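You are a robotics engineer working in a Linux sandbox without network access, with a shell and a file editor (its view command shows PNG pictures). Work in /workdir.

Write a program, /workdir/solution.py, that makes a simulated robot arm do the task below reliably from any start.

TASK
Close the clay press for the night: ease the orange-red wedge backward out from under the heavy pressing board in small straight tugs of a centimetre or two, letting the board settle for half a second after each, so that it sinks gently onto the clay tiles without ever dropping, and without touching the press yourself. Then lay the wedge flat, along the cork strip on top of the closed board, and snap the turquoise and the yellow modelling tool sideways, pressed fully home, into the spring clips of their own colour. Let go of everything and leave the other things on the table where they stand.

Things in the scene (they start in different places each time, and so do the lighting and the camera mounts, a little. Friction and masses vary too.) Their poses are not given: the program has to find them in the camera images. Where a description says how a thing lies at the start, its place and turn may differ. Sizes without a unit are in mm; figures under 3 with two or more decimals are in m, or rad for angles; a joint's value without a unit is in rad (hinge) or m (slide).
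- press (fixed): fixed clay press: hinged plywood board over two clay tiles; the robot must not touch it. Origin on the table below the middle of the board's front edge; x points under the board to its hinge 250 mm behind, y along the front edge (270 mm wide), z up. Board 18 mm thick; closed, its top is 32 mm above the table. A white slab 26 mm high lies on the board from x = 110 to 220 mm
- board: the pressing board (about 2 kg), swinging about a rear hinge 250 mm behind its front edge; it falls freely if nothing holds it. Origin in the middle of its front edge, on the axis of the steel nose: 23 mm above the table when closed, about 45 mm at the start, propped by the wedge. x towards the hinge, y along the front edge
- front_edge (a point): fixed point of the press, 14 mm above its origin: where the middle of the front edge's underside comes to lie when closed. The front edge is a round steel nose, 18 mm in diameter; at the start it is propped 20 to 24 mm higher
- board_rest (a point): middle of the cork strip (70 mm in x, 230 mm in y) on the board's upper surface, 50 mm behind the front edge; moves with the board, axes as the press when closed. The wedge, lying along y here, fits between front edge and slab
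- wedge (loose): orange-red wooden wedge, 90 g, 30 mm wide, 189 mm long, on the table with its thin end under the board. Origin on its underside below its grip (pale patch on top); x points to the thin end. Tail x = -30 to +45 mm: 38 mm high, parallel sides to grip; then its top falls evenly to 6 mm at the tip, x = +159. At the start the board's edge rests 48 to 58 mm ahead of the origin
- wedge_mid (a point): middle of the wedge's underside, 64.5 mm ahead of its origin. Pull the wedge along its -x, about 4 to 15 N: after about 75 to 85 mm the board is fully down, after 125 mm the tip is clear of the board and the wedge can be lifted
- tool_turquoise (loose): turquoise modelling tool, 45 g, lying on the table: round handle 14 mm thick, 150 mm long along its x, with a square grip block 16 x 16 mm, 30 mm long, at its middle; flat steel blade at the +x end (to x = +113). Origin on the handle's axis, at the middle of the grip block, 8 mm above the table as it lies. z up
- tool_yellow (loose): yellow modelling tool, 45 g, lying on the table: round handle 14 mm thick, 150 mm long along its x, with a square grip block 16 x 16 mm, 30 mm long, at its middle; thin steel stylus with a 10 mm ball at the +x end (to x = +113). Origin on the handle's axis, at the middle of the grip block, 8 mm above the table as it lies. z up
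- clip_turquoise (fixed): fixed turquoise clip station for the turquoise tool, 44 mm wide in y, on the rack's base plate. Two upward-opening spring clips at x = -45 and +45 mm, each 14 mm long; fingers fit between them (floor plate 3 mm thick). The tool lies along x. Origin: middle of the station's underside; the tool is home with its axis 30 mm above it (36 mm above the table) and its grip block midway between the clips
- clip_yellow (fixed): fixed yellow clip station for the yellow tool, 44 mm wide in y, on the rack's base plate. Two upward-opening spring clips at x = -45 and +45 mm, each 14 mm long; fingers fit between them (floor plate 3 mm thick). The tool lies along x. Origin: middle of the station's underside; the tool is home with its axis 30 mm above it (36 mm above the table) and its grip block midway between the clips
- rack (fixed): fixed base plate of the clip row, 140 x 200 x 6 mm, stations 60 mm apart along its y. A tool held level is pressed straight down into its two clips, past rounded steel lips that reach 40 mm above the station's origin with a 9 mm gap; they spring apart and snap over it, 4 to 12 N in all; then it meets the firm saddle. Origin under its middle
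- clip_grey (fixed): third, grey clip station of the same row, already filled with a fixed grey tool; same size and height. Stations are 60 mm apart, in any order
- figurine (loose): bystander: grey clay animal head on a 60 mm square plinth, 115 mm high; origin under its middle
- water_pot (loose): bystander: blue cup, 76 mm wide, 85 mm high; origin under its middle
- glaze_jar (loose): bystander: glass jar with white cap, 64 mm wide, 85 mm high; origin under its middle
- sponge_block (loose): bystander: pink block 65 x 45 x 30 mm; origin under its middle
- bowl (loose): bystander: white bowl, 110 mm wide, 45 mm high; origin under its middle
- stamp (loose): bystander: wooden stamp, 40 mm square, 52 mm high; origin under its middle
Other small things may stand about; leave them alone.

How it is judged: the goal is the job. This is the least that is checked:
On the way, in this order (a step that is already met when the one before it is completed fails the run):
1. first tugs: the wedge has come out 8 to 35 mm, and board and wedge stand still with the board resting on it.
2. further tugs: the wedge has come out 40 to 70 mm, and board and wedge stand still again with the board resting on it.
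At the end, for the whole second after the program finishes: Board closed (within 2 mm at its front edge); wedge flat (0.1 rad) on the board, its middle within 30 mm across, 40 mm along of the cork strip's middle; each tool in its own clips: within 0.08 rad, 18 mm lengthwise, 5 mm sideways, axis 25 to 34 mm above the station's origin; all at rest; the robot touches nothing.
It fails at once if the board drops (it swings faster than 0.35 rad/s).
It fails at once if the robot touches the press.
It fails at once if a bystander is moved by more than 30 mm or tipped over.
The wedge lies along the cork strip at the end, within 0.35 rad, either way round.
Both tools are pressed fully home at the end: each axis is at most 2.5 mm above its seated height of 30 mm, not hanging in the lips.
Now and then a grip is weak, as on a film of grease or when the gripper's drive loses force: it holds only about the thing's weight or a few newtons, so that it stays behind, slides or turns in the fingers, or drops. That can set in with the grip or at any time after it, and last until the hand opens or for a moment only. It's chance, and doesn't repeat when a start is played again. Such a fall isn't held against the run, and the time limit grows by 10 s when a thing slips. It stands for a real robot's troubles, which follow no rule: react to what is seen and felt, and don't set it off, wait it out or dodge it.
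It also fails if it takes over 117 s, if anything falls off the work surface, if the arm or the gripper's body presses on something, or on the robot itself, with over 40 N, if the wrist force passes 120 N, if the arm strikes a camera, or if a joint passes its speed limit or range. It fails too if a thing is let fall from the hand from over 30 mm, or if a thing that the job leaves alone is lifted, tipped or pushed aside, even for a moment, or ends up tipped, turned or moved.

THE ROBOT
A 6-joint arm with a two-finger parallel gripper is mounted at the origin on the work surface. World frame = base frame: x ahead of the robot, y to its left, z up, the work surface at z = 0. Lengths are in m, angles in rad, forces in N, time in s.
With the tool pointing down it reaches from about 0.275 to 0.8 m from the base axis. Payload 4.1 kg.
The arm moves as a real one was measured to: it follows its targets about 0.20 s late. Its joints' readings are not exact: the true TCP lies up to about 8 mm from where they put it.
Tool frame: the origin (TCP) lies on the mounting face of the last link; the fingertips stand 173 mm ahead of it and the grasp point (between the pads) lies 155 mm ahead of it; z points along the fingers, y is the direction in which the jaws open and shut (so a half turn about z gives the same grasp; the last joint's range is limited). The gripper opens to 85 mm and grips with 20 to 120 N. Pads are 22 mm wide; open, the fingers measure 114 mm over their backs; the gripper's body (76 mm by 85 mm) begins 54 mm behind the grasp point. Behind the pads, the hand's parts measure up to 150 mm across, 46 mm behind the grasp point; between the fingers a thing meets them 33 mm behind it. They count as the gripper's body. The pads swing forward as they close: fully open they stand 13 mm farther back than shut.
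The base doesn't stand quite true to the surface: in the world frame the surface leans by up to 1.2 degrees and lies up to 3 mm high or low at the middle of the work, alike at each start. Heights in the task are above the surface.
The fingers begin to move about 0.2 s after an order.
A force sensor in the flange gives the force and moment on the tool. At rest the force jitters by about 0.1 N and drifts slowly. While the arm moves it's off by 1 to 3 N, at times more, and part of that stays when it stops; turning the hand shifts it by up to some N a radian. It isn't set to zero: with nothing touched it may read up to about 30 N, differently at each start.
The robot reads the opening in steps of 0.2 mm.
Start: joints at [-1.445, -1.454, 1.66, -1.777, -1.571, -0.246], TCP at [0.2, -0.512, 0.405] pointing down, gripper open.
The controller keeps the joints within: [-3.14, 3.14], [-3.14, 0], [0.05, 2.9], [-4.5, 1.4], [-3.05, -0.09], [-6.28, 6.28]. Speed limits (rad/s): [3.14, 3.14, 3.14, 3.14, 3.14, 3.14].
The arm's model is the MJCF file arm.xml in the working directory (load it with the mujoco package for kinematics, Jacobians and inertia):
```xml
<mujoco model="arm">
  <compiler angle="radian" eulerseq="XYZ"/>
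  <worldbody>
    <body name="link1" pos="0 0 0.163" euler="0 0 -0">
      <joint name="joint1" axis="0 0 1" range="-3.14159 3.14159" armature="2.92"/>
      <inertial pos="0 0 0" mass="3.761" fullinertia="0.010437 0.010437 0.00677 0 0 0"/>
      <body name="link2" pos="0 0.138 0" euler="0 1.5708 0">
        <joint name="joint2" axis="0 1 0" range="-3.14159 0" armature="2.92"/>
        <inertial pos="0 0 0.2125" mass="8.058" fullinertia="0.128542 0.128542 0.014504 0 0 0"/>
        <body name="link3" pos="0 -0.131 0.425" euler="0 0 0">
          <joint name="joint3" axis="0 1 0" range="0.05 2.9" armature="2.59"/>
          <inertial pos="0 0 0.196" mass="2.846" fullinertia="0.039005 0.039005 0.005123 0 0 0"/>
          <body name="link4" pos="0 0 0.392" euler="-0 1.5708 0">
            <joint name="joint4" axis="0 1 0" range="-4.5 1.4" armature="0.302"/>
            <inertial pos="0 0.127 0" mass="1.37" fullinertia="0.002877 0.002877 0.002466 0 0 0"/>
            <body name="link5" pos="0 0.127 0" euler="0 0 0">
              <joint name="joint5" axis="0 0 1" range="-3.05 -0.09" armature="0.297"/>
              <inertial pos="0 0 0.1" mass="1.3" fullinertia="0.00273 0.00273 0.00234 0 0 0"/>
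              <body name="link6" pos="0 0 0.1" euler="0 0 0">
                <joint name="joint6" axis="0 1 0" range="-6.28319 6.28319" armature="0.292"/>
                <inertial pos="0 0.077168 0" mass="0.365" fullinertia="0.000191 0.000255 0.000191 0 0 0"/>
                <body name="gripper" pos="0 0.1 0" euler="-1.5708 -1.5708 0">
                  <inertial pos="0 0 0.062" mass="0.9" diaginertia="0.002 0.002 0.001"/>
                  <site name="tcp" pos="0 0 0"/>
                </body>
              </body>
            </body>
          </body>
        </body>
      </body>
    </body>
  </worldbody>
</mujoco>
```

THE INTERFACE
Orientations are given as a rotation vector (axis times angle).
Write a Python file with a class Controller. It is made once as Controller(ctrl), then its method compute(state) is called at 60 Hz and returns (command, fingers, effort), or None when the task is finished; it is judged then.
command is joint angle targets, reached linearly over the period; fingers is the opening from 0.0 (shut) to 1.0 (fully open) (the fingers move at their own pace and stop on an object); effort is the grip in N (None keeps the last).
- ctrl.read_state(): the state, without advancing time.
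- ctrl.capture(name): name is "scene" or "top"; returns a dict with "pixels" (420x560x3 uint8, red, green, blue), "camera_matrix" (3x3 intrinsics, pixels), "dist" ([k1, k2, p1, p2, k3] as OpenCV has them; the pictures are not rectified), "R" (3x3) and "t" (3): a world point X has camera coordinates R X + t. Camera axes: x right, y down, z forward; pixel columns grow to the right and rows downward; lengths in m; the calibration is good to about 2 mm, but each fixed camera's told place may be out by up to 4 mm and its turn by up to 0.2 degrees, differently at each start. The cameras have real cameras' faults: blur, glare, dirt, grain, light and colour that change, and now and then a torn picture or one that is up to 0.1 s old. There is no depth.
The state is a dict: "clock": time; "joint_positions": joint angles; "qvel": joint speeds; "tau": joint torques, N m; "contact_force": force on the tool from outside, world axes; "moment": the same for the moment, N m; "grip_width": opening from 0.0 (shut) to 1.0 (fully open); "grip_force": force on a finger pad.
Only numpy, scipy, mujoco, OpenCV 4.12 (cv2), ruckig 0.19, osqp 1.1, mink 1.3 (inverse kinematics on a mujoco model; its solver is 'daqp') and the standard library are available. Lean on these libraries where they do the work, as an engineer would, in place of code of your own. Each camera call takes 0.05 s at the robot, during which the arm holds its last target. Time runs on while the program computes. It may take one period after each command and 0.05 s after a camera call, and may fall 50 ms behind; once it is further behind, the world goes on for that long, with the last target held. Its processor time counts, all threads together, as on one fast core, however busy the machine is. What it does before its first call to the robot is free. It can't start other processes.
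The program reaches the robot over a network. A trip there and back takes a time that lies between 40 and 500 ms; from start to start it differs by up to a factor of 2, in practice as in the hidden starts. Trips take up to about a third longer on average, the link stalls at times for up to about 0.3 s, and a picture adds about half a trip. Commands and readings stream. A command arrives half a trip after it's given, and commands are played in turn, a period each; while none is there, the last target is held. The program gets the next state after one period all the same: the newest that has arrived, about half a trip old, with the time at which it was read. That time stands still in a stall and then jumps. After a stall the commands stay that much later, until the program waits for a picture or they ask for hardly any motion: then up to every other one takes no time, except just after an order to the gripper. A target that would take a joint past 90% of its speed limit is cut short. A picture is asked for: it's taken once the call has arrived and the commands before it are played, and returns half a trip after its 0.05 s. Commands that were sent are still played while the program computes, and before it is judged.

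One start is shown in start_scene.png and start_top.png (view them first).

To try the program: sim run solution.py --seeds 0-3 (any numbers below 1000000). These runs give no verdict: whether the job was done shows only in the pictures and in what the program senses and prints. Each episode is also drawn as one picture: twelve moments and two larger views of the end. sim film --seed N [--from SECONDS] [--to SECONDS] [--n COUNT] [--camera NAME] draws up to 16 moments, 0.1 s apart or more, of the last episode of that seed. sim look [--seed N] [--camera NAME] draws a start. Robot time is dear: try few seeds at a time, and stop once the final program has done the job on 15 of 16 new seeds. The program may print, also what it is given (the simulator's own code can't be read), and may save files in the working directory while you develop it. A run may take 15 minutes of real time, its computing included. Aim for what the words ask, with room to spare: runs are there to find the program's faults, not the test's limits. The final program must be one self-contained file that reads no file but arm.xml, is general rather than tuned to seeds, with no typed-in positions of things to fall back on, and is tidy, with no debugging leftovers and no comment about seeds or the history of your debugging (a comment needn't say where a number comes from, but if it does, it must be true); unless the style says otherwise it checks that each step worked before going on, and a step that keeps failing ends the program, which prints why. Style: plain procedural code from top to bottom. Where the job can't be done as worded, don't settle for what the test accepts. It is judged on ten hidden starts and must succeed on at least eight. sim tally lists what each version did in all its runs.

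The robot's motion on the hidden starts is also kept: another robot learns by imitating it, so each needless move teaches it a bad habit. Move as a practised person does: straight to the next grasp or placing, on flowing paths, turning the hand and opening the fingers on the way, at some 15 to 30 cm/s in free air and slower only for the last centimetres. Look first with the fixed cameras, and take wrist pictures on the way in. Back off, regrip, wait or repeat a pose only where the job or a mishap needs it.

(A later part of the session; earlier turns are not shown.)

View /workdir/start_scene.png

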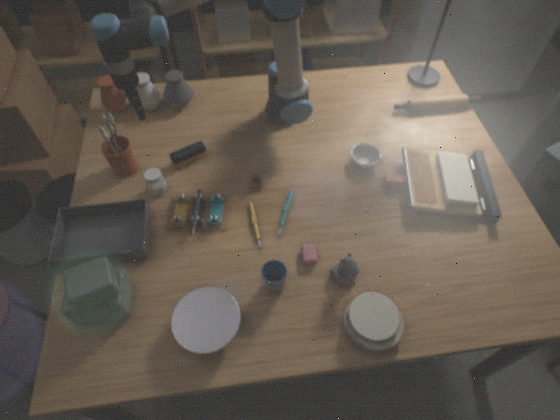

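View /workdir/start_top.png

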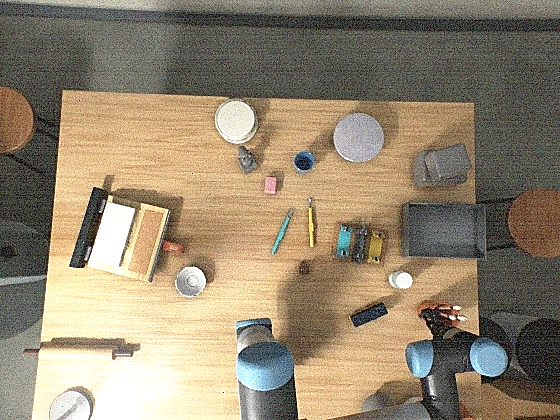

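```bash
cd /workdir; ls; ls pics | head -50; find . -name '*513*'; cat solution.py
```

```text
arm.xml
data
dev
pics
solution.py
start_scene.png
start_top.png
a0.png
a1.png
a2.png
a3.png
f.png
film_102_508.png
film_102_509.png
film_102_510.png
film_102_511.png
film_102_512.png
film_102_513.png
film_102_514.png
film_102_515.png
film_10_1.png
film_10_2.png
film_14_0.png
film_14_3.png
film_14_4.png
film_31_100.png
film_32_109.png
film_33_100.png
film_34_109.png
film_35_100.png
film_36_109.png
film_37_103.png
film_38_110.png
film_39_103.png
film_40_110.png
film_41_110.png
film_47_101.png
film_47_102.png
film_47_104.png
film_47_105.png
film_47_106.png
film_47_5.png
film_51_102.png
film_51_104.png
film_51_107.png
film_51_108.png
film_52_107.png
film_56_200.png
film_56_201.png
film_56_202.png
film_56_203.png
film_57_203.png
film_5_1.png
film_65_300.png
film_65_301.png
film_65_302.png
film_65_303.png
./pics/film_102_513.png
"""Close the clay press, lay the wedge on it and clip the two modelling tools home.

Everything is planned in the table frame (the base frame, levelled so that the table is z = 0).
A pose is [x, y, z, yaw, pitch, roll]. The hand's pose is that of the point between the shut
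fingertips, with z up the fingers and y along the jaws. Steps that take time are generators,
which yield one command per control period.
"""
from itertools import permutations, product
from types import SimpleNamespace

import cv2
import mink
import mujoco
import numpy as np
import ruckig
from scipy import fft
from scipy.spatial.transform import Rotation

cv2.setNumThreads(1)

MM = 1e-3
DT = 1 / 60
X, Y, Z, YAW, PITCH, ROLL = range(6)
CAMERAS = ("top", "scene")
COLOURS = ("turquoise", "yellow")

# The table in the base frame, measured once by touching it with the fingertips.
TABLE_R = Rotation.from_rotvec([-0.0062, 0.0138, 0]).as_matrix()
TABLE_T = np.array([0, 0, 9.1 * MM])
# Where the cameras see the fingers, on average, relative to where the joint readings put them.
ARM_OFFSET = np.array([-6.5, 3.0, 0]) * MM
# How much further left the fingertips arrive in the clips than the hand is seen above them.
SIGHT_BIAS = 1.8 * MM

FINGER_LENGTH = 173 * MM
STROKE = 85 * MM
FAST = 0.28                    # m/s in free air
TRAVEL_Z = 125 * MM            # above the tallest bystander
INNER_REACH = 0.3              # about as near the base as the hand can point down
TRIES = 5

BOARD_TOP = 32 * MM
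WEDGE_MID = 64.5 * MM
WEDGE_WIDTH = 30 * MM
WEDGE_GRIP = (5 * MM, 0, 18 * MM)   # fingertips in the wedge's frame
WEDGE_OPENING = 60 * MM
WEDGE_LOOSE = 44 * MM          # opening that just lets go of it
WEDGE_EFFORT = 45
TUG = 19 * MM
TIP_CLEAR = 127 * MM           # pull after which the wedge may be lifted

TOOL_WIDTH = 16 * MM
TOOL_GRIP = (4 * MM, 0, -5.5 * MM)  # fingertips in the tool's frame, towards its heavier end
TOOL_OPENING = 44 * MM
TOOL_EFFORT = 28               # light, so that a jammed tool slides rather than overloads the wrist
SEAT_Z = 36 * MM               # axis of a tool that is home
LIPS_Z = 53 * MM               # axis of a tool that lies on the lips
PRESS_SPEED = 0.013            # m/s through the lips
FIRM = 15                      # N, more than the lips can resist
JAMMED = 17                    # N, too much before the saddle is reached

robot = SimpleNamespace()      # link, kinematics, newest state and last orders
world = SimpleNamespace()      # what the cameras have found


class Failure(Exception):
    """A step cannot be done; the message says why."""


# ---------------------------------------------------------------- geometry

def pose(x=0.0, y=0.0, z=0.0, yaw=0.0, pitch=0.0, roll=0.0):
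    return np.array([x, y, z, yaw, pitch, roll], float)


def rotation(p):
    return Rotation.from_euler("ZYX", p[3:]).as_matrix()


def place(p, points):
    """Points given in the frame of pose p, in the table frame."""
    return np.asarray(points, float) @ rotation(p).T + p[:3]


def local(p, points):
    """Points given in the table frame, in the frame of pose p."""
    return (np.asarray(points, float) - p[:3]) @ rotation(p)


def shifted(p, x=0.0, y=0.0, z=0.0):
    """Pose p moved along its own axes."""
    return np.r_[place(p, (x, y, z)), p[3:]]


def at_height(p, z):
    """The level pose at height z above the place of p."""
    return pose(p[X], p[Y], z, p[YAW])


def wrap(angle, period=2 * np.pi):
    return (angle + period / 2) % period - period / 2


def box(*spans):
    """Corners of a box. Each span is (low, high) or a half size, in mm."""
    return np.array(list(product(*[(-s, s) if np.isscalar(s) else s for s in spans]))) * MM


def rod(start, end, radius, sides=8):
    """Corners of a round bar along x, sizes in mm."""
    turns = np.arange(sides) * 2 * np.pi / sides
    return np.array([(x, radius * np.cos(a), radius * np.sin(a)) for x in (start, end) for a in turns]) * MM


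# ---------------------------------------------------------------- models
# A model is a list of (paint, corners of a convex solid); later solids cover earlier ones.

# Rough colours relative to the table, in the channels of look().
TINTS = {
    "table": (0, 0, 0), "turquoise": (-0.75, -0.3, -0.05), "yellow": (-0.04, 0.4, -0.03),
    "grey": (-0.17, -0.3, -0.2), "brown": (0.14, 0.03, -0.15), "orange": (0.38, 0, -0.05),
    "pale": (-0.05, -0.05, 0.08), "cork": (0.05, 0, -0.02), "white": (-0.16, -0.23, 0.08),
    "plywood": (-0.06, -0.04, 0.02), "steel": (-0.12, -0.24, -0.08), "shade": (0.05, -0.03, -0.18),
    "wedge top": (0.3, -0.03, -0.03), "slope": (0.3, -0.03, -0.03), "blue": (-0.5, -0.6, -0.2),
    "dark wood": (0.1, -0.03, -0.2),
}
BOARD = [("steel", rod(-135, 135, 9)[:, [1, 0, 2]]), ("plywood", box((0, 240), 135, 9)),
         ("cork", box((15, 85), 115, (9, 10))), ("white", box((110, 220), 107, (9, 35)))]
PRESS_PLAN = [("shade", box((-45, 0), 130, 0)), ("brown", box((-80, -10), 45, 0)), *BOARD[:3],
              ("shade", box((98, 110), 107, 0)), ("shade", box((224, 255), 140, 0)),
              ("steel", box((255, 280), 145, 0)), BOARD[3]]
WEDGE = [("orange", np.vstack([box((-30, 45), 15, (0, 38)), box((159, 159), 15, (0, 6))])),
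         ("slope", np.vstack([box((45, 45), 15, (38, 38)), box((159, 159), 15, (6, 6))])),
         ("wedge top", box((-30, 45), 15, (38, 38))), ("pale", box(15, 9, (38, 38)))]
FINGER = [box(11, (8, 18), (0, 42)), np.vstack([box(18, (12, 21), (45, 45)), box(18, (8, 16), (100, 100))]),
          np.vstack([box(8, (18, 38), (43, 43)), box(8, (53, 61), (82, 82))]), box(8, (30, 61), (90, 93))]
HAND = [("black", part * (1, side, 1)) for part in FINGER for side in (-1, 1)] + [   # shut on a tool
    ("black", box(10, 31, (92, 130))), ("black", rod(106, 150, 38)[:, ::-1]),
    ("steel", rod(130, 173, 38)[:, ::-1]), ("wrist", rod(173, 230, 39)[:, ::-1])]
TOOL_END = [("steel", box((75, 113), 5, 1))]
CUP = [("steel", np.vstack([rod(0, 0, 29, 16), rod(85, 85, 38, 16)])[:, ::-1]),
       ("blue", rod(85, 85, 38, 16)[:, ::-1])]
STAMP = [("dark wood", box(20, 20, (0, 20))), ("dark wood", rod(20, 52, 12)[:, ::-1])]
WEDGE_CHANNELS = (1, 0.4, 0.3)     # mostly redness, which the shadows around it leave alone
TOOL_CHANNELS = (1, 1, 0.3)


def handle_model(colour):
    return [(colour, rod(-75, 75, 7)), (colour, box(15, 8, 8))]


def rack_plates(order):
    return [("brown", box(70, 100, (0, 6)))] + [
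        (colour, box(58, (y - 22, y + 22), (6, 9))) for colour, y in zip(order, (-60, 0, 60))]


def rack_model(order):
    model = rack_plates(order)
    for colour, y in zip(order, (-60, 0, 60)):
        for x in ((-52, -38), (38, 52)):
            model += [(colour, box(x, (y - 20, y + 20), (9, 28))),
                      ("lips", box(x, (y - 12, y + 12), (30, 46))),
                      ("saddle", box(x, (y - 4.5, y + 4.5), (29, 44)))]
        if colour == "grey":
            model.append(("grey tool", rod(-75, 75, 7) + (0, y * MM, SEAT_Z)))
    return model


def hand_solids():
    """Outline of the fingers, the gripper's body and the wrist, where they now stand."""
    w = width() / MM / 2
    finger = [box(14, (w - 2, w + 13), (-3, 42)), box(20, (0, w + 18), (42, 100)),
              np.vstack([box(12, (0, w + 33), (40, 40)), box(12, (0, 70), (78, 105))])]
    solids = [part * (1, side, 1) for part in finger for side in (-1, 1)] + [rod(100, 340, 43)[:, ::-1]]
    return [place(robot.target, solid) for solid in solids]


# ---------------------------------------------------------------- seeing

def look(name):
    """Take a picture. Its channels are log(red/green), log(green/blue) and a faint log(brightness)."""
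    shot = robot.ctrl.capture(name)
    pixels = shot["pixels"].astype(np.float32)
    median = cv2.medianBlur(pixels, 3)
    stuck = np.ptp(pixels - median, axis=2) > 90
    pixels[stuck] = median[stuck]
    logs = np.log(cv2.GaussianBlur(pixels, (0, 0), 0.7) + 10)
    R = np.array(shot["R"])
    return SimpleNamespace(
        name=name, image=cv2.transform(logs, np.array([[1, -1, 0], [0, 1, -1], [0.1, 0.1, 0.1]])),
        glare=pixels.max(2) > 250, K=np.array(shot["camera_matrix"]), dist=np.array(shot["dist"], float),
        R=R @ TABLE_R, t=R @ TABLE_T + shot["t"])


def changes(view):
    """The view with the backdrop taken away."""
    return SimpleNamespace(**{**vars(view), "image": view.image - world.backdrop[view.name]})


def painted_out(view, solids):
    """The view with these solids painted over in the colour of their surroundings."""
    mask = np.zeros(view.image.shape[:2], np.uint8)
    for solid in solids:
        cv2.fillConvexPoly(mask, outline(view, solid), 1)
    kept = np.dstack([1 - cv2.dilate(mask, None)] * 3).astype(np.float32)
    total, share = (cv2.blur(a, (27, 27)) + 0.01 * cv2.blur(a, (121, 121)) for a in (view.image * kept, kept))
    return SimpleNamespace(**{**vars(view), "image": np.where(kept, view.image, total / (share + 1e-9))})


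def project(view, points):
    """Pixels of table-frame points, allowing for what is known of the camera's misplacement."""
    seen = (points + world.camera_shift[view.name]) @ view.R.T + view.t
    uv = seen[..., :2] / seen[..., 2:]
    r2 = (uv * uv).sum(-1, keepdims=True)
    k1, k2, _, _, k3 = view.dist
    return uv * (1 + r2 * (k1 + r2 * (k2 + r2 * k3))) * np.diag(view.K)[:2] + view.K[:2, 2]


def sample(view, grid):
    """The picture's colours at a 2-D array of points."""
    return cv2.remap(view.image, project(view, grid).astype(np.float32), None, cv2.INTER_LINEAR,
                     borderMode=cv2.BORDER_REPLICATE)


def search(views, patterns, z, yaws, cell, channels=(1, 1, 1), centre=(0.5, 0.0), reach=(0.32, 0.58)):
    """Correlate flat patterns with plan views at height z. Returns the best (score, pose, index)."""
    shape = [fft.next_fast_len(int(2 * r / cell), True) for r in reach]
    axes = [c + (np.arange(n) - n // 2) * cell for c, n in zip(centre, shape)]
    grid = np.stack(np.meshgrid(*axes, [z], indexing="ij"), -1)[:, :, 0]
    spectra = []
    for view in views:
        plan = (sample(view, grid) * np.float32(channels)).transpose(2, 0, 1).copy()
        spectra.append((fft.rfft2(plan), fft.rfft2((plan ** 2).sum(0))))
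    best = (-1, None, None)
    for (index, pattern), yaw in product(enumerate(patterns), yaws):
        # The kernel is drawn half a turn round, so that convolving with it correlates.
        kernel, R = np.zeros((*shape, 4), np.float32), rotation(pose(yaw=yaw + np.pi))
        for paint, corners in pattern:
            cells = ((corners @ R.T)[:, :2] / cell + np.array(shape) // 2)[:, ::-1]
            tint = (*np.multiply(TINTS[paint], channels).tolist(), 1)
            cv2.fillConvexPoly(kernel, cv2.convexHull(np.int32(cells * 16)), tint, shift=4)
        kernel = fft.ifftshift(kernel.transpose(2, 0, 1).copy(), (1, 2))
        area = float(kernel[3].sum())
        kernel[:3] -= kernel[3] * (kernel[:3].sum((1, 2), keepdims=True) / area)
        energy = float((kernel[:3] ** 2).sum())
        kernel = fft.rfft2(kernel)
        score = 0
        for plan, squares in spectra:
            spread = fft.irfft2(squares * kernel[3], shape) - (fft.irfft2(plan * kernel[3], shape) ** 2).sum(0) / area
            match = fft.irfft2((plan * kernel[:3]).sum(0), shape) / (0.5 * (energy + spread))
            score += (0.7 * cv2.dilate(match, None) + 0.3 * match) / len(views)   # views may be a cell apart
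        peak = np.unravel_index(score.argmax(), shape)
        if score[peak] > best[0]:
            best = (float(score[peak]), pose(*grid[peak], yaw), index)
    return best


def outline(view, corners):
    return cv2.convexHull(np.int32(project(view, corners).round()))


def coverage(view, corners, pixels):
    """How much of each pixel a convex solid covers, with softly blurred edges."""
    uv = project(view, corners)
    hull = uv[cv2.convexHull(uv.astype(np.float32), returnPoints=False)[:, 0]]
    edges = np.diff(hull, axis=0, append=hull[:1])
    normals = edges[:, ::-1] * (-1, 1) / (np.hypot(*edges.T)[:, None] + 1e-9)
    depth = (normals @ pixels - (normals * hull).sum(1)[:, None]).min(0)
    return 0.5 + 0.5 * np.tanh(depth / 1.2)


def fit(views, model, guesses, free, channels=(1, 1, 1), hidden=(), cluttered=False):
    """Refine the best guess of a pose along its own `free` axes until the drawn model matches the pictures.

    The paints' colours and the background's are solved for in each picture, so the light does not
    matter. Pixels behind the `hidden` solids are ignored. A `cluttered` background is taken from
    the first pictures. Returns the pose and each paint's colour relative to the background.
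    """
    paints = list(dict.fromkeys(paint for paint, _ in model))
    units = np.diag([MM, MM, MM, 0.01, 0.01, 0.02])[list(free)]

    def stepped(p, step):
        return np.r_[place(at_height(p, p[Z]), step[:3]), p[3:] + step[3:]]

    def cut_out(view, poses):
        mask = np.zeros(view.image.shape[:2], np.uint8)
        for p in poses:
            cv2.fillConvexPoly(mask, outline(view, place(p, np.vstack([c for _, c in model]))), 1)
        mask = cv2.dilate(mask, None, iterations=4)
        for solid in hidden:
            cv2.fillConvexPoly(mask, outline(view, solid), 0)
        rows, columns = np.nonzero(mask)
        behind = 0
        if cluttered and len(rows):
            behind = world.backdrop[view.name][rows, columns]
            behind = behind - np.median(behind, 0)
        return view, np.array([columns, rows], float), view.image[rows, columns], behind, np.ones(len(rows))

    def compare(p):
        errors, colours, R = [], [], rotation(p)
        for view, pixels, seen, behind, weight in patches:
            layers = np.zeros((len(paints) + 1, len(seen)))
            layers[-1] = 1
            for paint, corners in model:
                cover = coverage(view, corners @ R.T + p[:3], pixels)
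                layers *= 1 - cover
                layers[paints.index(paint)] += cover
            seen = seen - layers[-1][:, None] * behind
            layers[-1] = 1
            weighted = layers * weight
            colour = np.linalg.solve(weighted @ layers.T + 0.05 * np.eye(len(layers)), weighted @ seen)
< truncated lines 370-777 >
...goal, 0.025, 0), stop=lambda: dropped() or load() > 12)
        if not dropped() and np.linalg.norm((robot.target - goal)[:3]) < 20 * MM:
            yield from hold(0.1)
            yield from release(WEDGE_LOOSE)
            seen, colours = fit([look("scene")], WEDGE, [rest], (X, Y), WEDGE_CHANNELS, hand_solids())
            return shows(colours, "orange", "slope") and on_cork(seen)
    if not dropped():
        yield from move((lifted, FAST, 5 * MM), (source, 0.06, 0), stop=dropped)
    return False


def find_wedge_again(last):
    """Pose of the wedge that left the hand at about pose `last`: on the table, on the board or leaning."""
    views = [look(name) for name in CAMERAS]
    pattern = [("table", box((-45, 174), 32, 0))] + WEDGE
    underside = box((-30, 159), 15, 0)
    guesses = []
    for z, pitch in ((0, 0), (BOARD_TOP, 0), (25 * MM, -0.28), (25 * MM, 0.28)):
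        _, rough, _ = search(views, [pattern], z + 15 * MM, last[YAW] + np.arange(-1.3, 1.3, 0.1),
                             6 * MM, WEDGE_CHANNELS, centre=last[:2], reach=(0.28, 0.28))
        middle = pose(*shifted(rough, WEDGE_MID)[:2], z, rough[YAW], pitch)
        free = (X, Y, Z, YAW, PITCH) if pitch else (X, Y, YAW)
        wedge, _ = fit(views, WEDGE, [shifted(middle, x * MM - WEDGE_MID) for x in (-16, 0, 16)], free, WEDGE_CHANNELS)
        if z == 0 or over_board(place(wedge, underside)).any():   # only the board can hold it up
            guesses.append(wedge)
    wedge, colours = fit(views, WEDGE, guesses, (X, Y, YAW), WEDGE_CHANNELS)
    if not shows(colours, "orange"):
        raise Failure("cannot find the wedge again")
    if abs(wedge[PITCH]) < 0.1:
        return at_height(wedge, BOARD_TOP if shifted(wedge, WEDGE_MID)[Z] > BOARD_TOP / 2 else 0)
    lowest = place(wedge, underside)[:, Z].min()
    return wedge - pose(z=lowest if lowest < 12 * MM else 0)


def lay_wedge():
    """Lay the wedge, which is in hand, along the cork strip."""
    for attempt in range(TRIES):
        heading = world.wedge[YAW] - robot.target[YAW]
        if holding(WEDGE_WIDTH) and (yield from carry_wedge()):
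            return
        on_its_side = attempt > 0 and width() > WEDGE_WIDTH + 5 * MM
        yield from release(WEDGE_OPENING if on_its_side else WEDGE_LOOSE)
        if on_its_side or attempt == TRIES - 1:
            raise Failure("the wedge has fallen on its side" if on_its_side else "the wedge keeps slipping")

        print("The wedge slipped on its way to the cork strip; looking for it.")
        last = robot.target + pose(yaw=heading)
        wedge, height = lies_below(WEDGE, "orange", WEDGE_CHANNELS, world.wedge), last[Z]
        if wedge is None:
            yield from stand_back()
            wedge, height = find_wedge_again(last), TRAVEL_Z
        world.wedge = wedge
        if on_cork(wedge):
            return
        grasps = [shifted(wedge, x * MM, 0, WEDGE_GRIP[Z]) for x in (20, 5, -15, 35, 50)]
        yield from move(*arch(clear_grasp(grasps, (WEDGE_OPENING, WEDGE_LOOSE), "wedge"), height))
        yield from grip(WEDGE_WIDTH, WEDGE_EFFORT)


# ---------------------------------------------------------------- the tools

def in_wedge_lane(colour, back):
    """Whether the wedge's tail would run into this tool on its way out."""
    axis = place(world.tools[colour], np.linspace((-70 * MM, 0, 0), (108 * MM, 0, 0), 60))
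    return min(room(p, [box((-30, 159), 15, 0)], axis) for p in lane(back)) < 12 * MM


def tip_room(tool):
    """Distance of a tool's tip from the cup's rim, seen from above."""
    return np.inf if world.cup is None else np.linalg.norm((shifted(tool, 113 * MM) - world.cup)[:2]) - 38 * MM


def berth(colour):
    """Where the tool is to lie: midway in its clips, or set back or turned about if its tip lacks room."""
    seat = world.seats[colour]
    for back in range(8 if colour in world.jams else 0, 13, 2):
        tool = shifted(seat, -back * MM)
        if tip_room(tool) > 2 * MM:   # the cup narrows below its rim
            return tool
    return seat + pose(yaw=np.pi)


def inspect_grip(colour, proper):
    """Look at the hand beside the clips, where the tool should have the pose `proper`.

    Returns how far it truly is to the left of its readings, and how far the tool's front end seems
    to have crept forward in the fingers by sliding or turning.
    """
    view = look("scene")
    told = pose(*robot.target[:3], world.rack[YAW])
    seen, _ = fit([view], HAND, [told], (X, Y), (1, 1, 0.6), cluttered=True,
                  hidden=[place(told, rod(215, 400, 70)[:, ::-1])])
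    aside = local(told, seen[:3])[Y]
    proper = proper + shifted(told, 0, aside) - told
    guesses = [shifted(proper, x * MM) for x in range(-60, 50, 6)]
    model, hidden = TOOL_END + handle_model(colour), hand_solids()
    tool, colours = fit([view], model, guesses, (X, Y), TOOL_CHANNELS, hidden, cluttered=True)
    if (colours["steel"] - colours[colour]) @ TINTS[colour] > 0:   # the model's steel end has settled on the handle
        tool, _ = fit([view], model, [shifted(tool, 36 * MM)], (X, Y), TOOL_CHANNELS, hidden, cluttered=True)
    return aside + SIGHT_BIAS, local(proper, tool[:3])[X]


def press_home(home, approach, speed, dropped=lambda: False):
    """After the approach, press down to the hand's pose `home`. Returns "home", "jammed", "soft" or "dropped"."""
    load = gauge()
    above = home + pose(z=LIPS_Z - SEAT_Z + 1 * MM)
    legs = [*approach, (above, 0.2, 1.5 * MM), (home, speed, 0)]
    if (yield from move(*legs, stop=lambda: load() > JAMMED or dropped())):
        yield from move((home - pose(z=3 * MM), 0.002, 0), stop=lambda: load() > FIRM)
    firm = yield from hold(0.8, lambda: load() > FIRM or dropped())
    lost, reached = dropped(), hand()[Z]
    if load() > FIRM and reached > robot.target[Z] + 2.5 * MM:   # stopped early by something hard: ease off
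        yield from move((at_height(robot.target, reached - 1.5 * MM), 0.1, 0))
    if lost or not firm:
        return "dropped" if lost else "soft"
    # Firm resistance well below the lips is the saddle, even if the tool has sunk a little in the fingers.
    return "home" if reached < home[Z] + 7 * MM else "jammed"


def push_with_fingertips(above):
    """Push a tool that lies in its clips home with the fingers shut. Returns whether it was felt to be home."""
    yield from move(*arch(at_height(above, LIPS_Z + 18 * MM), max(robot.target[Z], LIPS_Z + 18 * MM)))
    robot.opening = 0.0
    yield from hold(1.5, lambda: width() < 3 * MM)
    return (yield from press_home(at_height(above, SEAT_Z + TOOL_WIDTH / 2), [], PRESS_SPEED)) == "home"


def clip_tool(colour):
    """Take the gripped tool to its clips and press it in. Returns whether it was felt to be home."""
    def dropped():
        return not holding(TOOL_WIDTH)

    tool, seat = world.tools[colour], berth(colour)
    fingers = local(tool, robot.target[:3])
    left = shifted(world.rack, 0, 1) - world.rack
    home = pose(*place(seat, fingers), robot.target[YAW] + wrap(seat[YAW] - tool[YAW]))
    over = at_height(home, TRAVEL_Z)
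    if tip_room(seat) < 20 * MM:   # come down aslant, past the cup's rim
        over += shifted(seat, -20 * MM) - seat
    # Stop a little short, where the tool is not seen against the station of its own colour.
    short = over + left * np.copysign(50 * MM, (robot.target - over) @ left)
    crept, speed = 0, PRESS_SPEED if tool[Z] < TOOL_WIDTH / 2 + MM else PRESS_SPEED / 3
    fits_between_clips = abs(fingers[X]) < 18 * MM
    for _ in range(3 if fits_between_clips else 0):
        there = yield from move(*arch(short), stop=lambda: not gripping(TOOL_WIDTH))
        if (yield from hold(0.35, dropped)):
            return False
        if not gripping(TOOL_WIDTH):
            break
        if not there:   # the grip failed for a moment: the tool may have sunk, and meet the saddle early
            speed = PRESS_SPEED / 3
            continue
        aside, crept = inspect_grip(colour, seat + short - home)
        # The same reading after a fresh grip is a trick of the light, not a slip.
        if abs(crept) > 13 * MM and abs(crept - world.creep.get(colour, 0)) > 3 * MM:
            world.creep[colour] = crept
            break
        goal = home - left * aside
        result = yield from press_home(goal, [(over - left * aside, FAST, 45 * MM)], speed, dropped)
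        if result == "jammed":
            print(f"The {colour} tool caught on its clips.")
            world.jams.append(colour)
            break
        yield from release(TOOL_OPENING)
        if result == "soft":
            print(f"The {colour} tool slid in the fingers; pushing it home with the fingertips.")
            return (yield from push_with_fingertips(goal))
        return result == "home"

    # It needs a new grip: lay it where it first lay, and let the table level it.
    world.tools[colour] = world.tool_spots[colour]
    spot = shifted(world.tools[colour], *fingers) + pose(z=4 * MM)
    spot[YAW] = home[YAW] + wrap(spot[YAW] - seat[YAW])
    way_back = arch(spot)[:2] if np.linalg.norm((spot - robot.target)[:2]) > 30 * MM else []
    load = gauge()
    yield from move(*way_back, (spot, 0.07, 0), stop=lambda: dropped() or load() > FIRM)
    return False


def find_tool_again(colour, last):
    """Pose of a tool that left the hand at about pose `last`: in its clips, on the rack or on the table."""
    views = [look(name) for name in CAMERAS]
    news = [changes(view) for view in views]
    model = handle_model(colour)
    score, rough = max((find_tool(news, colour, z * MM, centre=last[:2], reach=(0.22, 0.36)) for z in (8, 28, 48)),
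                       key=lambda found: found[0])

    # Over its own station the search misses it: only the handle's ends stand out, against the rack's plate.
    tint = np.subtract(TINTS[colour], TINTS["brown"])
    ends = np.array([[(side * x, 0, 0) for x in (64, 68, 72)] for side in (-1, 1)]) * MM
    seated = [shifted(world.seats[colour], x * MM, 0, z) for x in range(-20, 21, 5) for z in (0, LIPS_Z - SEAT_Z)]
    ends_show = max(np.mean([sample(view, place(p, ends)) @ tint for view in news]) for p in seated)
    if score < 0.45 and ends_show > 0.17 * tint @ tint:
        return fit(views, model, seated, (X,), TOOL_CHANNELS, cluttered=True)[0]

    guesses = [shifted(rough, x * MM) + pose(pitch=pitch) for pitch in (-0.3, 0, 0.3) for x in (-20, 0, 20)]
    tool, colours = fit(views, model, guesses, (X, Y, Z, YAW, PITCH), TOOL_CHANNELS, cluttered=True)
    if score < 0.2 or not shows(colours, colour):
        raise Failure(f"cannot find the {colour} tool again")
    x, y, _ = np.abs(local(world.rack, place(tool, np.linspace((-75 * MM, 0, 0), (75 * MM, 0, 0), 9)))).T
    if np.any((x < 70 * MM) & (y < 100 * MM)) or tool[Z] > 25 * MM:
        tool[Z] = max(tool[Z] - 5 * MM, 12 * MM)   # the pictures tell height poorly, and a deep grip is the safer one
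    else:
        tool, _ = fit(views, model, [at_height(tool, TOOL_WIDTH / 2)], (X, Y, YAW), TOOL_CHANNELS, cluttered=True)
    return steel_end_first(views, tool)


def in_clips(tool, seat):
    x, y, _ = np.abs(local(seat, tool[:3]))
    return x < 12 * MM and y < 3 * MM and abs(wrap(tool[YAW] - seat[YAW])) < 0.05


def pick_tool(colour, height):
    """Travel to a tool at this height and grip it, by its block if there is room. Returns whether it is held."""
    tool = world.tools[colour]
    others = [(world.tools[c], box((-77, 115), 10, 10)) for c in COLOURS if c != colour and c not in world.stowed]
    grasps = [shifted(tool, TOOL_GRIP[X] + x * MM, y * MM, TOOL_GRIP[Z] + z * MM)
              for y in (0, 2, -2) for z in (0, 6) for x in (0, -10, 10, -20, 25, -45, 45, -70, 62)]
    grasp = clear_grasp(grasps, (TOOL_OPENING, 32 * MM, 24 * MM), f"{colour} tool", others)
    if tool[Z] > TOOL_WIDTH / 2 + MM:   # it has fallen onto something: feel the way down
        yield from move(*arch(grasp + pose(z=38 * MM)))
        load = gauge()
        if not (yield from move((grasp, 0.008, 0), stop=lambda: load() > 7)):
            return False
    else:
        yield from move(*arch(grasp, height))
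    return (yield from grip(TOOL_WIDTH, TOOL_EFFORT))


def stow_tool(colour):
    """Pick a tool up and snap it into the clips of its colour."""
    height = TRAVEL_Z
    for _ in range(TRIES):
        if in_clips(world.tools[colour], world.seats[colour]):
            robot.opening = 0.0
            home = yield from push_with_fingertips(nearest_grasp(world.tools[colour]))
        else:
            home = (yield from pick_tool(colour, height)) and (yield from clip_tool(colour))
        if home:
            world.stowed.append(colour)
            return

        print(f"The {colour} tool needs a new grip; looking for it.")
        last = robot.target
        yield from release(robot.opening or TOOL_OPENING)
        if world.jams.count(colour) > 2:
            raise Failure(f"the {colour} tool keeps catching on its clips")
        tool, height = lies_below(TOOL_END + handle_model(colour), colour, TOOL_CHANNELS, world.tools[colour]), last[Z]
        if tool is None or tool[Z] > TOOL_WIDTH:
            yield from stand_back()
            tool, height = find_tool_again(colour, last), TRAVEL_Z
        world.tools[colour] = tool
    raise Failure(f"cannot get the {colour} tool into its clips")


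# ---------------------------------------------------------------- the job

def job():
    try:
        for _ in range(TRIES):
            missing = survey()
            if not missing:
                break
        else:
            raise Failure(f"cannot find {missing}")

        back = plan_pull()
        for colour in COLOURS:
            if in_wedge_lane(colour, back):
                print(f"The {colour} tool lies in the wedge's way; putting it away first.")
                yield from stow_tool(colour)
        yield from ease_wedge_out(back)
        yield from lay_wedge()
        for colour in sorted(COLOURS, key=lambda c: np.linalg.norm((world.tools[c] - robot.target)[:2])):
            if colour not in world.stowed:
                yield from stow_tool(colour)
        yield from move((at_height(robot.target, TRAVEL_Z), FAST, 0))
        yield from hold(1.0, arrived)
        print("Done.")
    except Failure as reason:
        print(f"Giving up: {reason}.")


class Controller:
    def __init__(self, ctrl):
        robot.ctrl = ctrl
        robot.model = mujoco.MjModel.from_xml_path("arm.xml")
        robot.data = mujoco.MjData(robot.model)
        robot.joints = mink.Configuration(robot.model)
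        robot.task = mink.FrameTask("tcp", "site", position_cost=1.0, orientation_cost=0.3)
        robot.opening, robot.effort = STROKE, TOOL_EFFORT
        self.steps = None

    def compute(self, state):
        robot.state = state
        if self.steps is None:
            robot.joints.update(state["joint_positions"])
            robot.target = hand()
            self.steps = job()
        return next(self.steps, None)
```

View /workdir/pics/film_102_513.png

```bash
cd /workdir; sed -n 300,720p solution.py; ls pics | grep -E '_5[01][0-9]\.png'
```

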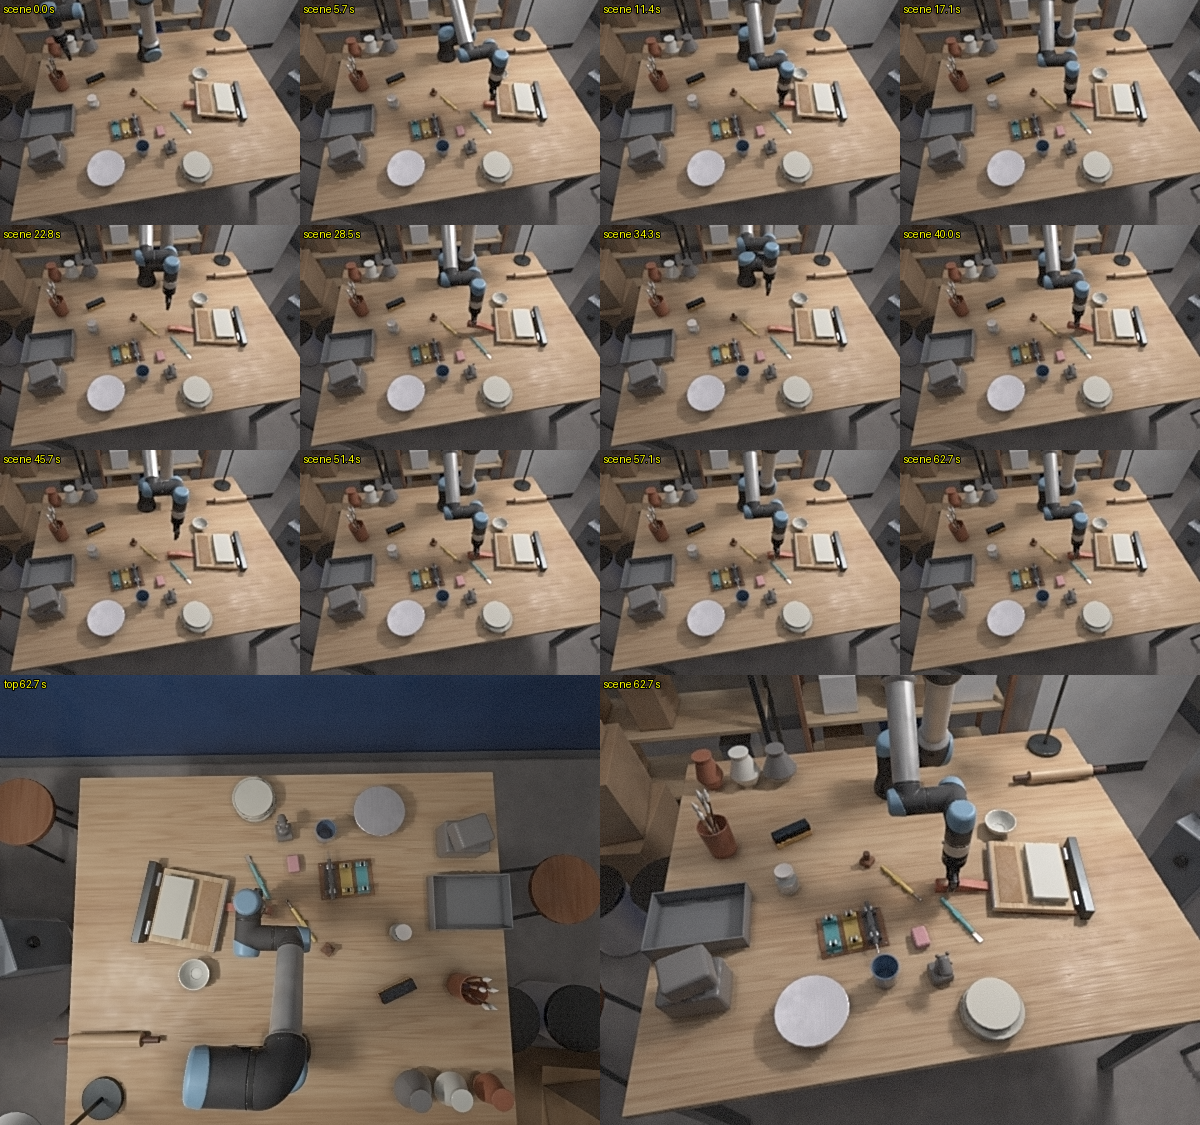

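```text
        errors, colours, R = [], [], rotation(p)
        for view, pixels, seen, behind, weight in patches:
            layers = np.zeros((len(paints) + 1, len(seen)))
            layers[-1] = 1
            for paint, corners in model:
                cover = coverage(view, corners @ R.T + p[:3], pixels)
                layers *= 1 - cover
                layers[paints.index(paint)] += cover
            seen = seen - layers[-1][:, None] * behind
            layers[-1] = 1
            weighted = layers * weight
            colour = np.linalg.solve(weighted @ layers.T + 0.05 * np.eye(len(layers)), weighted @ seen)
            errors.append((layers.T @ colour - seen) * channels)
            colours.append(colour)
        return errors, np.mean(colours, 0)

    patches = [cut_out(view, guesses) for view in views]
    p = min(guesses, key=lambda guess: (np.vstack(compare(guess)[0]) ** 2).sum())
    for turn in range(16):
        if turn in (0, 3):
            patches = [patch for patch in (cut_out(view, [p]) for view in views) if len(patch[2]) > 30]
            if not patches:
                return p, dict.fromkeys(paints, np.zeros(3))
        trust = []
        for (view, pixels, _, _, weight), error in zip(patches, compare(p)[0]):
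            squares = (error ** 2).sum(1)
            noise = np.median(squares) + 3e-4
            weight[:] = 1 / (1 + squares / ((100 if turn < 3 else 20) * noise))
            glare = view.glare[tuple(pixels[::-1].astype(int))].mean()   # it falsifies the colours
            trust.append(np.sqrt(weight / noise) * max(1 - 1.5 * glare, 0.1))
        trust = np.concatenate(trust)[:, None]
        errors, colours = compare(p)
        residual = (np.vstack(errors) * trust).ravel()
        slopes = np.array([(np.vstack(compare(stepped(p, 0.1 * unit))[0]) * trust).ravel() - residual
                           for unit in units]) / 0.1
        step = -1.4 * np.linalg.lstsq(slopes.T, residual, rcond=1e-2)[0]
        size = np.abs(step).max()
        p = stepped(p, step / max(1, size / 4) @ units)
        if turn >= 3 and size < 0.08:
            break
    return p, dict(zip(paints, colours))


def shows(colours, *paints):
    """Whether any of these fitted paints stands out from its background in about its proper colour."""
    tints = {paint: np.array(TINTS[paint][:2]) for paint in paints}
    return any(colours[paint][:2] @ tint > 0.3 * tint @ tint for paint, tint in tints.items())


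def find_tool(views, colour, z, **region):
    pattern = [("table", box(90, 19, 0)), (colour, box(73, 5, 0))]
    return search(views, [pattern], z, np.arange(-1.57, 1.57, 0.12), 5 * MM, **region)[:2]


def steel_end_first(views, tool):
    """The tool's pose, turned so that x points to the end beyond which a grey streak lies."""
    def streak(p):
        grid = np.array([[(x, y, 0) for x in range(88, 113, 3)] for y in range(-14, 15, 2)]) * MM
        sections = [(sample(view, place(p, grid)) @ (1, 1, 0.5)).mean(1) for view in views]
        return sum((np.minimum(s[:-10], s[10:]) - s[5:-5]).max() for s in sections)

    return max(tool, pose(*tool[:3], tool[YAW] + np.pi, -tool[PITCH]), key=streak)


def map_bystanders(views, z, max_redness):
    """Points at height z that both cameras see as bluer than the wood: grey, white, blue or pink things."""
    grid = np.stack(np.meshgrid(np.arange(0.25, 0.9, 4 * MM), np.arange(-0.45, 0.45, 4 * MM), [z]), -1)[:, :, 0]
    plans = np.array([cv2.blur(sample(view, grid), (3, 3)) for view in views])
    plans -= np.median(plans, (1, 2), keepdims=True)
    redness, blueness = plans[..., 0], -plans[..., 1]
    taken = (blueness.min(0) > 0.08) & (blueness.mean(0) > 0.15) & (redness.min(0) < max_redness)
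    return grid[cv2.morphologyEx(np.uint8(taken), cv2.MORPH_OPEN, np.ones((5, 5))) > 0]


def room(p, outlines, points):
    """The least distance, seen from above, between some points and boxes given in the frame of pose p."""
    xy = local(p, points)[:, :2]
    gaps = [np.maximum(corners.min(0)[:2] - xy, xy - corners.max(0)[:2]).max(1) for corners in outlines]
    return np.min(gaps, initial=np.inf)


def find_bystanders(views, bare):
    """Note what the hand must keep clear of. In the `bare` views the job's own things are painted out."""
    world.low_things, world.tall_things = map_bystanders(bare, 25 * MM, 1), map_bystanders(bare, 85 * MM, -0.03)

    # The stamp has the hue of the table, so it is found by its shape.
    pattern = [("table", rod(0, 0, 44)[:, ::-1]), ("dark wood", rod(0, 0, 22)[:, ::-1])]
    score, stamp, _ = search(bare, [pattern], 25 * MM, [0], 5 * MM)
    if score > 0.35:
        guesses = [pose(*stamp[:2], 0, yaw) for yaw in (0, 0.4, 0.8, 1.2)]
        stamp, _ = fit(views, STAMP, guesses, (X, Y, YAW), (1, 1, 0.6))
        base = [(x, y, 0) for x, y in product(np.linspace(-20 * MM, 20 * MM, 6), repeat=2)]
        world.low_things = np.vstack([world.low_things, place(stamp, base)])

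    # The cup can stand so near the rack that a tool's tip would come down on its rim.
    pattern = [("table", rod(0, 0, 55)[:, ::-1]), CUP[1]]
    score, cup, _ = search(views, [pattern], 75 * MM, [0], 8 * MM, reach=(0.42, 0.58))
    world.cup = fit(views, CUP, [at_height(cup, 0)], (X, Y), TOOL_CHANNELS)[0] if score > 0.4 else None


def survey():
    """Find everything in one pair of pictures. Returns what could not be found, or None."""
    world.camera_shift = {name: np.zeros(3) for name in CAMERAS}
    views = [look(name) for name in CAMERAS]

    orders = list(permutations((*COLOURS, "grey")))
    patterns = [[("table", box(80, 110, 0))] + rack_plates(order) for order in orders]
    score, rack, index = search(views, patterns, 12 * MM, np.arange(-1.57, 1.57, 0.225), 9 * MM)
    if score < 0.45:
        return "the rack"
    racks = [fit([view], rack_model(orders[index]), [at_height(rack, 0)], (X, Y, YAW))[0] for view in views]
    if np.abs(racks[0] - racks[1]).max() > 0.03:
        return "the rack"
    world.rack = np.mean(racks, 0)
    world.seats = {c: shifted(world.rack, 0, y * MM, SEAT_Z) for c, y in zip(orders[index], (-60, 0, 60))}
    world.stowed, world.jams, world.creep = ["grey"], [], {}
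    world.camera_shift = {view.name: (seen - world.rack)[:3] for view, seen in zip(views, racks)}

    score, board, _ = search(views, [PRESS_PLAN], 55 * MM, np.arange(0, 6.28, 0.13), 9 * MM, reach=(0.36, 0.72))
    if score < 0.45:
        return "the press"
    world.board, _ = fit(views, BOARD, [pose(*board[:2], 45 * MM, board[YAW], 22 / 250)], (X, Y, YAW))

    # The wedge lies square to the press; its tail is redder than the table on both sides of it.
    press = at_height(world.board, 0)
    front = np.array([[(x, y, 22) for x in (-78, -74, -70, -38, -32)] for y in range(-160, 161, 4)]) * MM
    ridge = 0
    for view in views:
        redness = np.convolve(sample(view, place(press, front))[..., 0].mean(1), np.ones(7) / 7, "same")
        ridge += redness[11:-11] - np.maximum(redness[:-22], redness[22:])
    tail = shifted(press, -53 * MM, front[11 + ridge.argmax(), 0, Y])
    world.wedge, colours = fit(views, WEDGE, [tail], (X, Y), WEDGE_CHANNELS, [board_solid()])
    if not shows(colours, "orange") or np.abs(world.wedge - tail).max() > 16 * MM:
        return "the wedge"

    world.tools = {}
    fixtures = [place(world.rack, box(72, 102, (0, 30))), place(press, box((-10, 290), 145, (0, 55)))]
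    bare = [painted_out(view, fixtures) for view in views]
    for colour in COLOURS:
        score, tool = find_tool(bare, colour, TOOL_WIDTH / 2)
        if score < 0.33:
            return f"the {colour} tool"
        tool, _ = fit(views, handle_model(colour), [tool], (X, Y, YAW), TOOL_CHANNELS)
        world.tools[colour], _ = fit(views, TOOL_END + handle_model(colour), [steel_end_first(views, tool)],
                                     (X,), TOOL_CHANNELS)
    world.tool_spots = dict(world.tools)

    # Keep the pictures, with the loose things painted out, as a backdrop for later ones.
    loose = [place(tool, box((-82, 120), 13, 8)) for tool in world.tools.values()]
    loose.append(place(world.wedge, box((-38, 50), 23, (0, 38))))
    world.backdrop = {view.name: painted_out(view, loose).image for view in views}
    find_bystanders(views, [painted_out(view, loose) for view in bare])
    return None


def board_solid():
    """The room that the board takes between propped and closed."""
    return place(at_height(world.board, 0), box((-15, 250), 140, (18, 52)))


# ---------------------------------------------------------------- moving and feeling

def hand():
    """The hand's pose by the newest joint readings."""
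    robot.data.qpos[:] = robot.state["joint_positions"]
    mujoco.mj_kinematics(robot.model, robot.data)
    tcp = robot.data.site("tcp")
    R = TABLE_R.T @ tcp.xmat.reshape(3, 3) * (1, -1, -1)
    return np.r_[(tcp.xpos - TABLE_T) @ TABLE_R - R[:, 2] * FINGER_LENGTH + ARM_OFFSET,
                 Rotation.from_matrix(R).as_euler("ZYX")]


def command(target):
    """The command that sends the hand to a pose close to the last one."""
    R = rotation(target)
    tcp = TABLE_R @ (target[:3] - ARM_OFFSET + R[:, 2] * FINGER_LENGTH) + TABLE_T
    robot.task.set_target(mink.SE3.from_rotation_and_translation(mink.SO3.from_matrix(TABLE_R @ R * (1, -1, -1)), tcp))
    for _ in range(2):
        robot.joints.integrate_inplace(mink.solve_ik(robot.joints, [robot.task], DT, "daqp", damping=1e-8), DT)
    robot.target = target
    return robot.joints.q, robot.opening / STROKE, robot.effort


def width():
    return robot.state["grip_width"] * STROKE


def holding(size):
    return abs(width() - size) < 6 * MM


def gripping(size):
    return holding(size) and robot.state["grip_force"] > robot.effort / 4


def gauge():
    """A function that tells how much harder the hand is being pushed up than it is now."""
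    zero = robot.state["contact_force"][Z]
    return lambda: robot.state["contact_force"][Z] - zero


def profile(length, speed):
    """Share of a straight, jerk-limited move that is done after each period."""
    plan, path = ruckig.InputParameter(1), ruckig.Trajectory(1)
    plan.target_position = [length]
    plan.max_velocity, plan.max_acceleration, plan.max_jerk = [speed], [0.8], [3.0]
    ruckig.Ruckig(1).calculate(plan, path)
    times = np.arange(1, path.duration / DT + 1) * DT
    return np.array([path.at_time(min(t, path.duration))[0][0] for t in times]) / length


def move(*legs, stop=None):
    """Follow legs of (goal, speed, blend): each leg begins when the one before has `blend` left to go.

    If stop() comes true on the way, brake along the path and return False.
    """
    start = corner = robot.target
    begin, pieces = 0, []
    for goal, speed, blend in legs:
        span = goal - corner
        length = max(np.linalg.norm(span[:3]), 0.18 * np.linalg.norm(span[3:]), 1e-5)
        shares = profile(length, speed)
        pieces.append((begin + np.arange(len(shares) + 1), np.r_[0, shares], span))
        begin += 1 + np.argmax((1 - shares) * length <= blend + 1e-9)
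        corner = goal
    tick, pace, stopped = 0.0, 1.0, False
    while tick < max(ticks[-1] for ticks, _, _ in pieces) and pace > 0:
        stopped = stopped or (stop is not None and stop())
        pace -= stopped * DT / 0.2
        tick += max(pace, 0)
        yield command(start + sum(np.interp(tick, ticks, shares) * span for ticks, shares, span in pieces))
    return not stopped


def hold(seconds, until=None):
    """Keep still for a time, or less if until() comes true; returns whether it did."""
    for _ in range(round(seconds / DT)):
        if until is not None and until():
            return True
        yield command(robot.target)
    return False


def arrived():
    return np.linalg.norm(hand()[:3] - robot.target[:3]) < 0.3 * MM and np.abs(robot.state["qvel"]).max() < 0.01


def nearest_grasp(goal):
    """Of a grasp and its half turn, the one that turns the hand least."""
    yaw = robot.target[YAW] + wrap(goal[YAW] - robot.target[YAW], np.pi)
    return pose(*goal[:3], yaw, goal[PITCH] * np.cos(yaw - goal[YAW]))


def clear_grasp(grasps, openings, thing, others=()):
    """The first grasp at which the hand keeps clear of table, press, rack and others. Orders its opening."""
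    press = at_height(world.board, 0)
    obstacles = [(press, box((-15, 300), 150, (0, 38))), (press, box((104, 300), 115, (0, 64))),
                 (press, box((235, 310), 155, (0, 100))), (world.rack, box(72, 102, (0, 8))),
                 (world.rack, box(60, 84, (0, 11))), *others]
    obstacles += [(world.rack, box(x, 85, (0, 49))) for x in ((-55, -35), (35, 55))]
    obstacles += [(world.seats[colour], box((-80, 118), 9, (-36, 11))) for colour in world.stowed]
    # The narrowest opening leaves little room for error, so it comes last.
    for grasp, opening in [*product(grasps, openings[:-1]), *product(grasps, openings[-1:])]:
        w = opening / MM / 2
        levels = [(11, (8, w, w + 11), 0), (18, (w, w + 30), 40), (18, (w + 55,), 64), (38, (0, 43), 72)]
        skin = np.array([(x, side * y, z) for reach, ys, z in levels
                         for x in (-reach, 0, reach) for y in ys for side in (-1, 1)]) * MM
        grasp = grasp + pose(z=max(0, 2.5 * MM - place(grasp, skin)[:, Z].min()))
        tests = [(local(frame, place(grasp, skin)), corners) for frame, corners in obstacles]
        blocked = any(((points > c.min(0)) & (points < c.max(0))).all(1).any() for points, c in tests)
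        crowded = opening > min(openings) and room(grasp, [box(11, w + 11, 0)], world.low_things) < 6 * MM
        if not blocked and not crowded:
            robot.opening = opening
            return nearest_grasp(grasp)
    raise Failure(f"the {thing} lies where the fingers cannot get at it")


def arch(goal, height=TRAVEL_Z):
    """Legs of one flowing path: up, across and straight down onto the goal."""
    here = robot.target
    rise = max(height - here[Z], 0)
    return [(at_height(here, here[Z] + rise), FAST, 0.6 * rise),
            (at_height(goal, height), FAST, 0.35 * max(height - goal[Z], 0)),
            (goal, 0.2, 0)]


def grip(size, effort):
    """Shut the fingers; returns whether they stopped on a thing of this size."""
    robot.opening, robot.effort = 0.0, effort
    yield from hold(2.0, lambda: width() < size / 2
                    or (width() < size + 3 * MM and robot.state["grip_force"] > effort / 2))
    return holding(size)


def release(opening):
    robot.opening = opening
    if not (yield from hold(2.5, lambda: width() > opening - 8 * MM)):
        raise Failure("the fingers do not open")


def lies_below(model, paint, channels, before):
    """The pose of a thing that has just stayed behind under the open hand, or None."""
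    if before[PITCH] or np.linalg.norm((robot.target - before)[:2]) > 45 * MM:
        return None
    guesses = [shifted(before, x * MM) for x in range(-24, 25, 8)]
    seen, colours = fit([look("scene")], model, guesses, (X, Y, YAW), channels, hand_solids())
    x, y, _ = np.abs(local(before, seen[:3]))
    return seen if shows(colours, paint) and x < 25 * MM and y < 10 * MM and abs(seen - before)[YAW] < 0.12 else None


def stand_back():
    """Draw the hand up and in towards the base, so that both cameras see the table."""
    clear = at_height(robot.target, TRAVEL_Z + 25 * MM)
    clear[X] = INNER_REACH
    yield from move(*arch(clear, clear[Z]))
    yield from hold(0.2)


# ---------------------------------------------------------------- the wedge

def plan_pull():
    """The wedge's change of pose per metre of pull.

    It is straight back. Only to pass a bystander does the tail follow a slanting line, the tip trailing in its lane.
    """
    def pull(slant):
        return shifted(world.wedge, -1, slant) - world.wedge + pose(yaw=-slant / (159 * MM))

    def crowding(slant, outlines, things):
        return np.array([max(10 * MM - room(p, outlines, things), 0) for p in lane(pull(slant))])

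    low = [box((-30, 45), 15, 0), box((-6, 16), 31, 0)], world.low_things      # tail and fingers
    tall = [box((-35, 45), 45, 0), box((-12, 22), 70, 0)], world.tall_things   # the hand's body and knuckles
    slants = [0] if not (crowding(0, *low).any() or crowding(0, *tall).any()) else np.arange(-7, 8) / 10
    slant = min(slants, key=lambda s: (crowding(s, *low) + crowding(s, *tall)).sum() + 5 * MM * abs(s))
    if crowding(slant, *low).max() > 15 * MM:
        raise Failure("the wedge cannot come out without pushing something aside")
    if slant:
        print(f"Slanting the pull by {np.degrees(np.arctan(slant)):.0f} degrees to pass a bystander.")
    return pull(slant)


def lane(back):
    """Poses of the wedge on its way out."""
    return [world.wedge + out * back for out in np.linspace(0, TIP_CLEAR + 12 * MM, 12)]


def wedge_lag(expected):
    """How far the wedge is seen to have stayed behind after a tug."""
    guesses = [shifted(expected, x * MM) for x in range(-12, 25, 6)]
    seen, colours = fit([look("scene")], WEDGE, guesses, (X, Y), WEDGE_CHANNELS, [board_solid()] + hand_solids())
    return min(local(expected, seen[:3])[X], TUG + 2 * MM) if shows(colours, "orange") else 0


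def ease_wedge_out(back):
    """Draw the wedge out tug by tug, watching that it comes along. Ends with the wedge in hand."""
    out, robot.opening = 0.0, WEDGE_OPENING
    for attempt in range(TRIES):
        grasp = nearest_grasp(shifted(world.wedge, *WEDGE_GRIP))
        yield from move(*([(grasp + out * back, 0.08, 0)] if attempt else arch(grasp)))
        following, behind = (yield from grip(WEDGE_WIDTH, WEDGE_EFFORT)), 0
        while following and out - max(behind, 0) < TIP_CLEAR:
            out += TUG
            yield from move((grasp + out * back + pose(z=0.7 * MM), 0.05, 0))   # barely off the table
            yield from hold(0.5)
            behind = wedge_lag(world.wedge + out * back)
            if behind > 10 * MM or not gripping(WEDGE_WIDTH):
                out, following = max(out - behind, 0), False
            elif behind < -6 * MM:   # gripped further forward than was thought
                out, grasp = out - behind, grasp + behind * back
        if following:
            world.wedge = world.wedge + out * back
            return
        print("The wedge did not come along; taking a new grip.")
        yield from release(WEDGE_LOOSE)
    raise Failure("the wedge keeps slipping out of the fingers")


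def cork():
    """Middle of the cork strip on the closed board, with x along it and away from the robot."""
    strip = shifted(at_height(world.board, BOARD_TOP), 50 * MM)
    outward = np.arctan2(strip[Y], strip[X])
    strip[YAW] = outward + wrap(strip[YAW] + np.pi / 2 - outward, np.pi)
    return strip


def on_cork(wedge):
    middle = local(cork(), place(wedge, (WEDGE_MID, 0, 0)))
    return (np.all(np.abs(middle) < (28 * MM, 21 * MM, 10 * MM)) and abs(wedge[PITCH]) < 0.08
            and abs(wrap(wedge[YAW] - cork()[YAW], np.pi)) < 0.2)


def over_board(points):
    x, y, _ = local(world.board, points).T
    return (x > 0) & (np.abs(y) < 135 * MM)


def carry_wedge():
    """Take the gripped wedge to the cork strip and let go. Returns whether it is seen lying there."""
    def dropped():
        return not holding(WEDGE_WIDTH)

    source = robot.target
    fingers = local(world.wedge, source[:3])
    lifted = at_height(source, max(BOARD_TOP + fingers[Z], source[Z]) + 34 * MM)
    if not (yield from move((lifted, 0.2, 0), stop=dropped)) or (yield from hold(0.3, dropped)):
        return False

    # A drooping tip would catch under the board's nose, so see that the wedge has come up level.
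    droops = [shifted(pose(*lifted[:3], world.wedge[YAW], pitch), *-fingers) for pitch in np.arange(0, 0.5, 0.11)]
    seen, colours = fit([look("scene")], WEDGE, droops, (X, Z, PITCH), WEDGE_CHANNELS, hand_solids())
    tip = place(seen, (159 * MM, 0, 0))
    clears_nose = tip[Z] > BOARD_TOP + 10 * MM or over_board(tip)
    if gripping(WEDGE_WIDTH) and shows(colours, "orange", "slope") and clears_nose:
        rest = shifted(cork(), -WEDGE_MID)
        slid = local(droops[0], seen[:3])[X]
        goal = pose(*place(rest, fingers + (-slid, 0, 1.2 * MM)), source[YAW] + wrap(rest[YAW] - world.wedge[YAW]))
        load = gauge()
        yield from move((at_height(goal, lifted[Z]), FAST, 20 * MM), (goal + pose(z=8 * MM), 0.15, 4 * MM),
                        (goal, 0.025, 0), stop=lambda: dropped() or load() > 12)
        if not dropped() and np.linalg.norm((robot.target - goal)[:3]) < 20 * MM:
film_102_508.png
film_102_509.png
film_102_510.png
film_102_511.png
film_102_512.png
film_102_513.png
film_102_514.png
film_102_515.png
film_94_500.png
film_94_501.png
film_94_502.png
film_94_503.png
film_94_504.png
film_94_505.png
film_94_506.png
film_94_507.png
```

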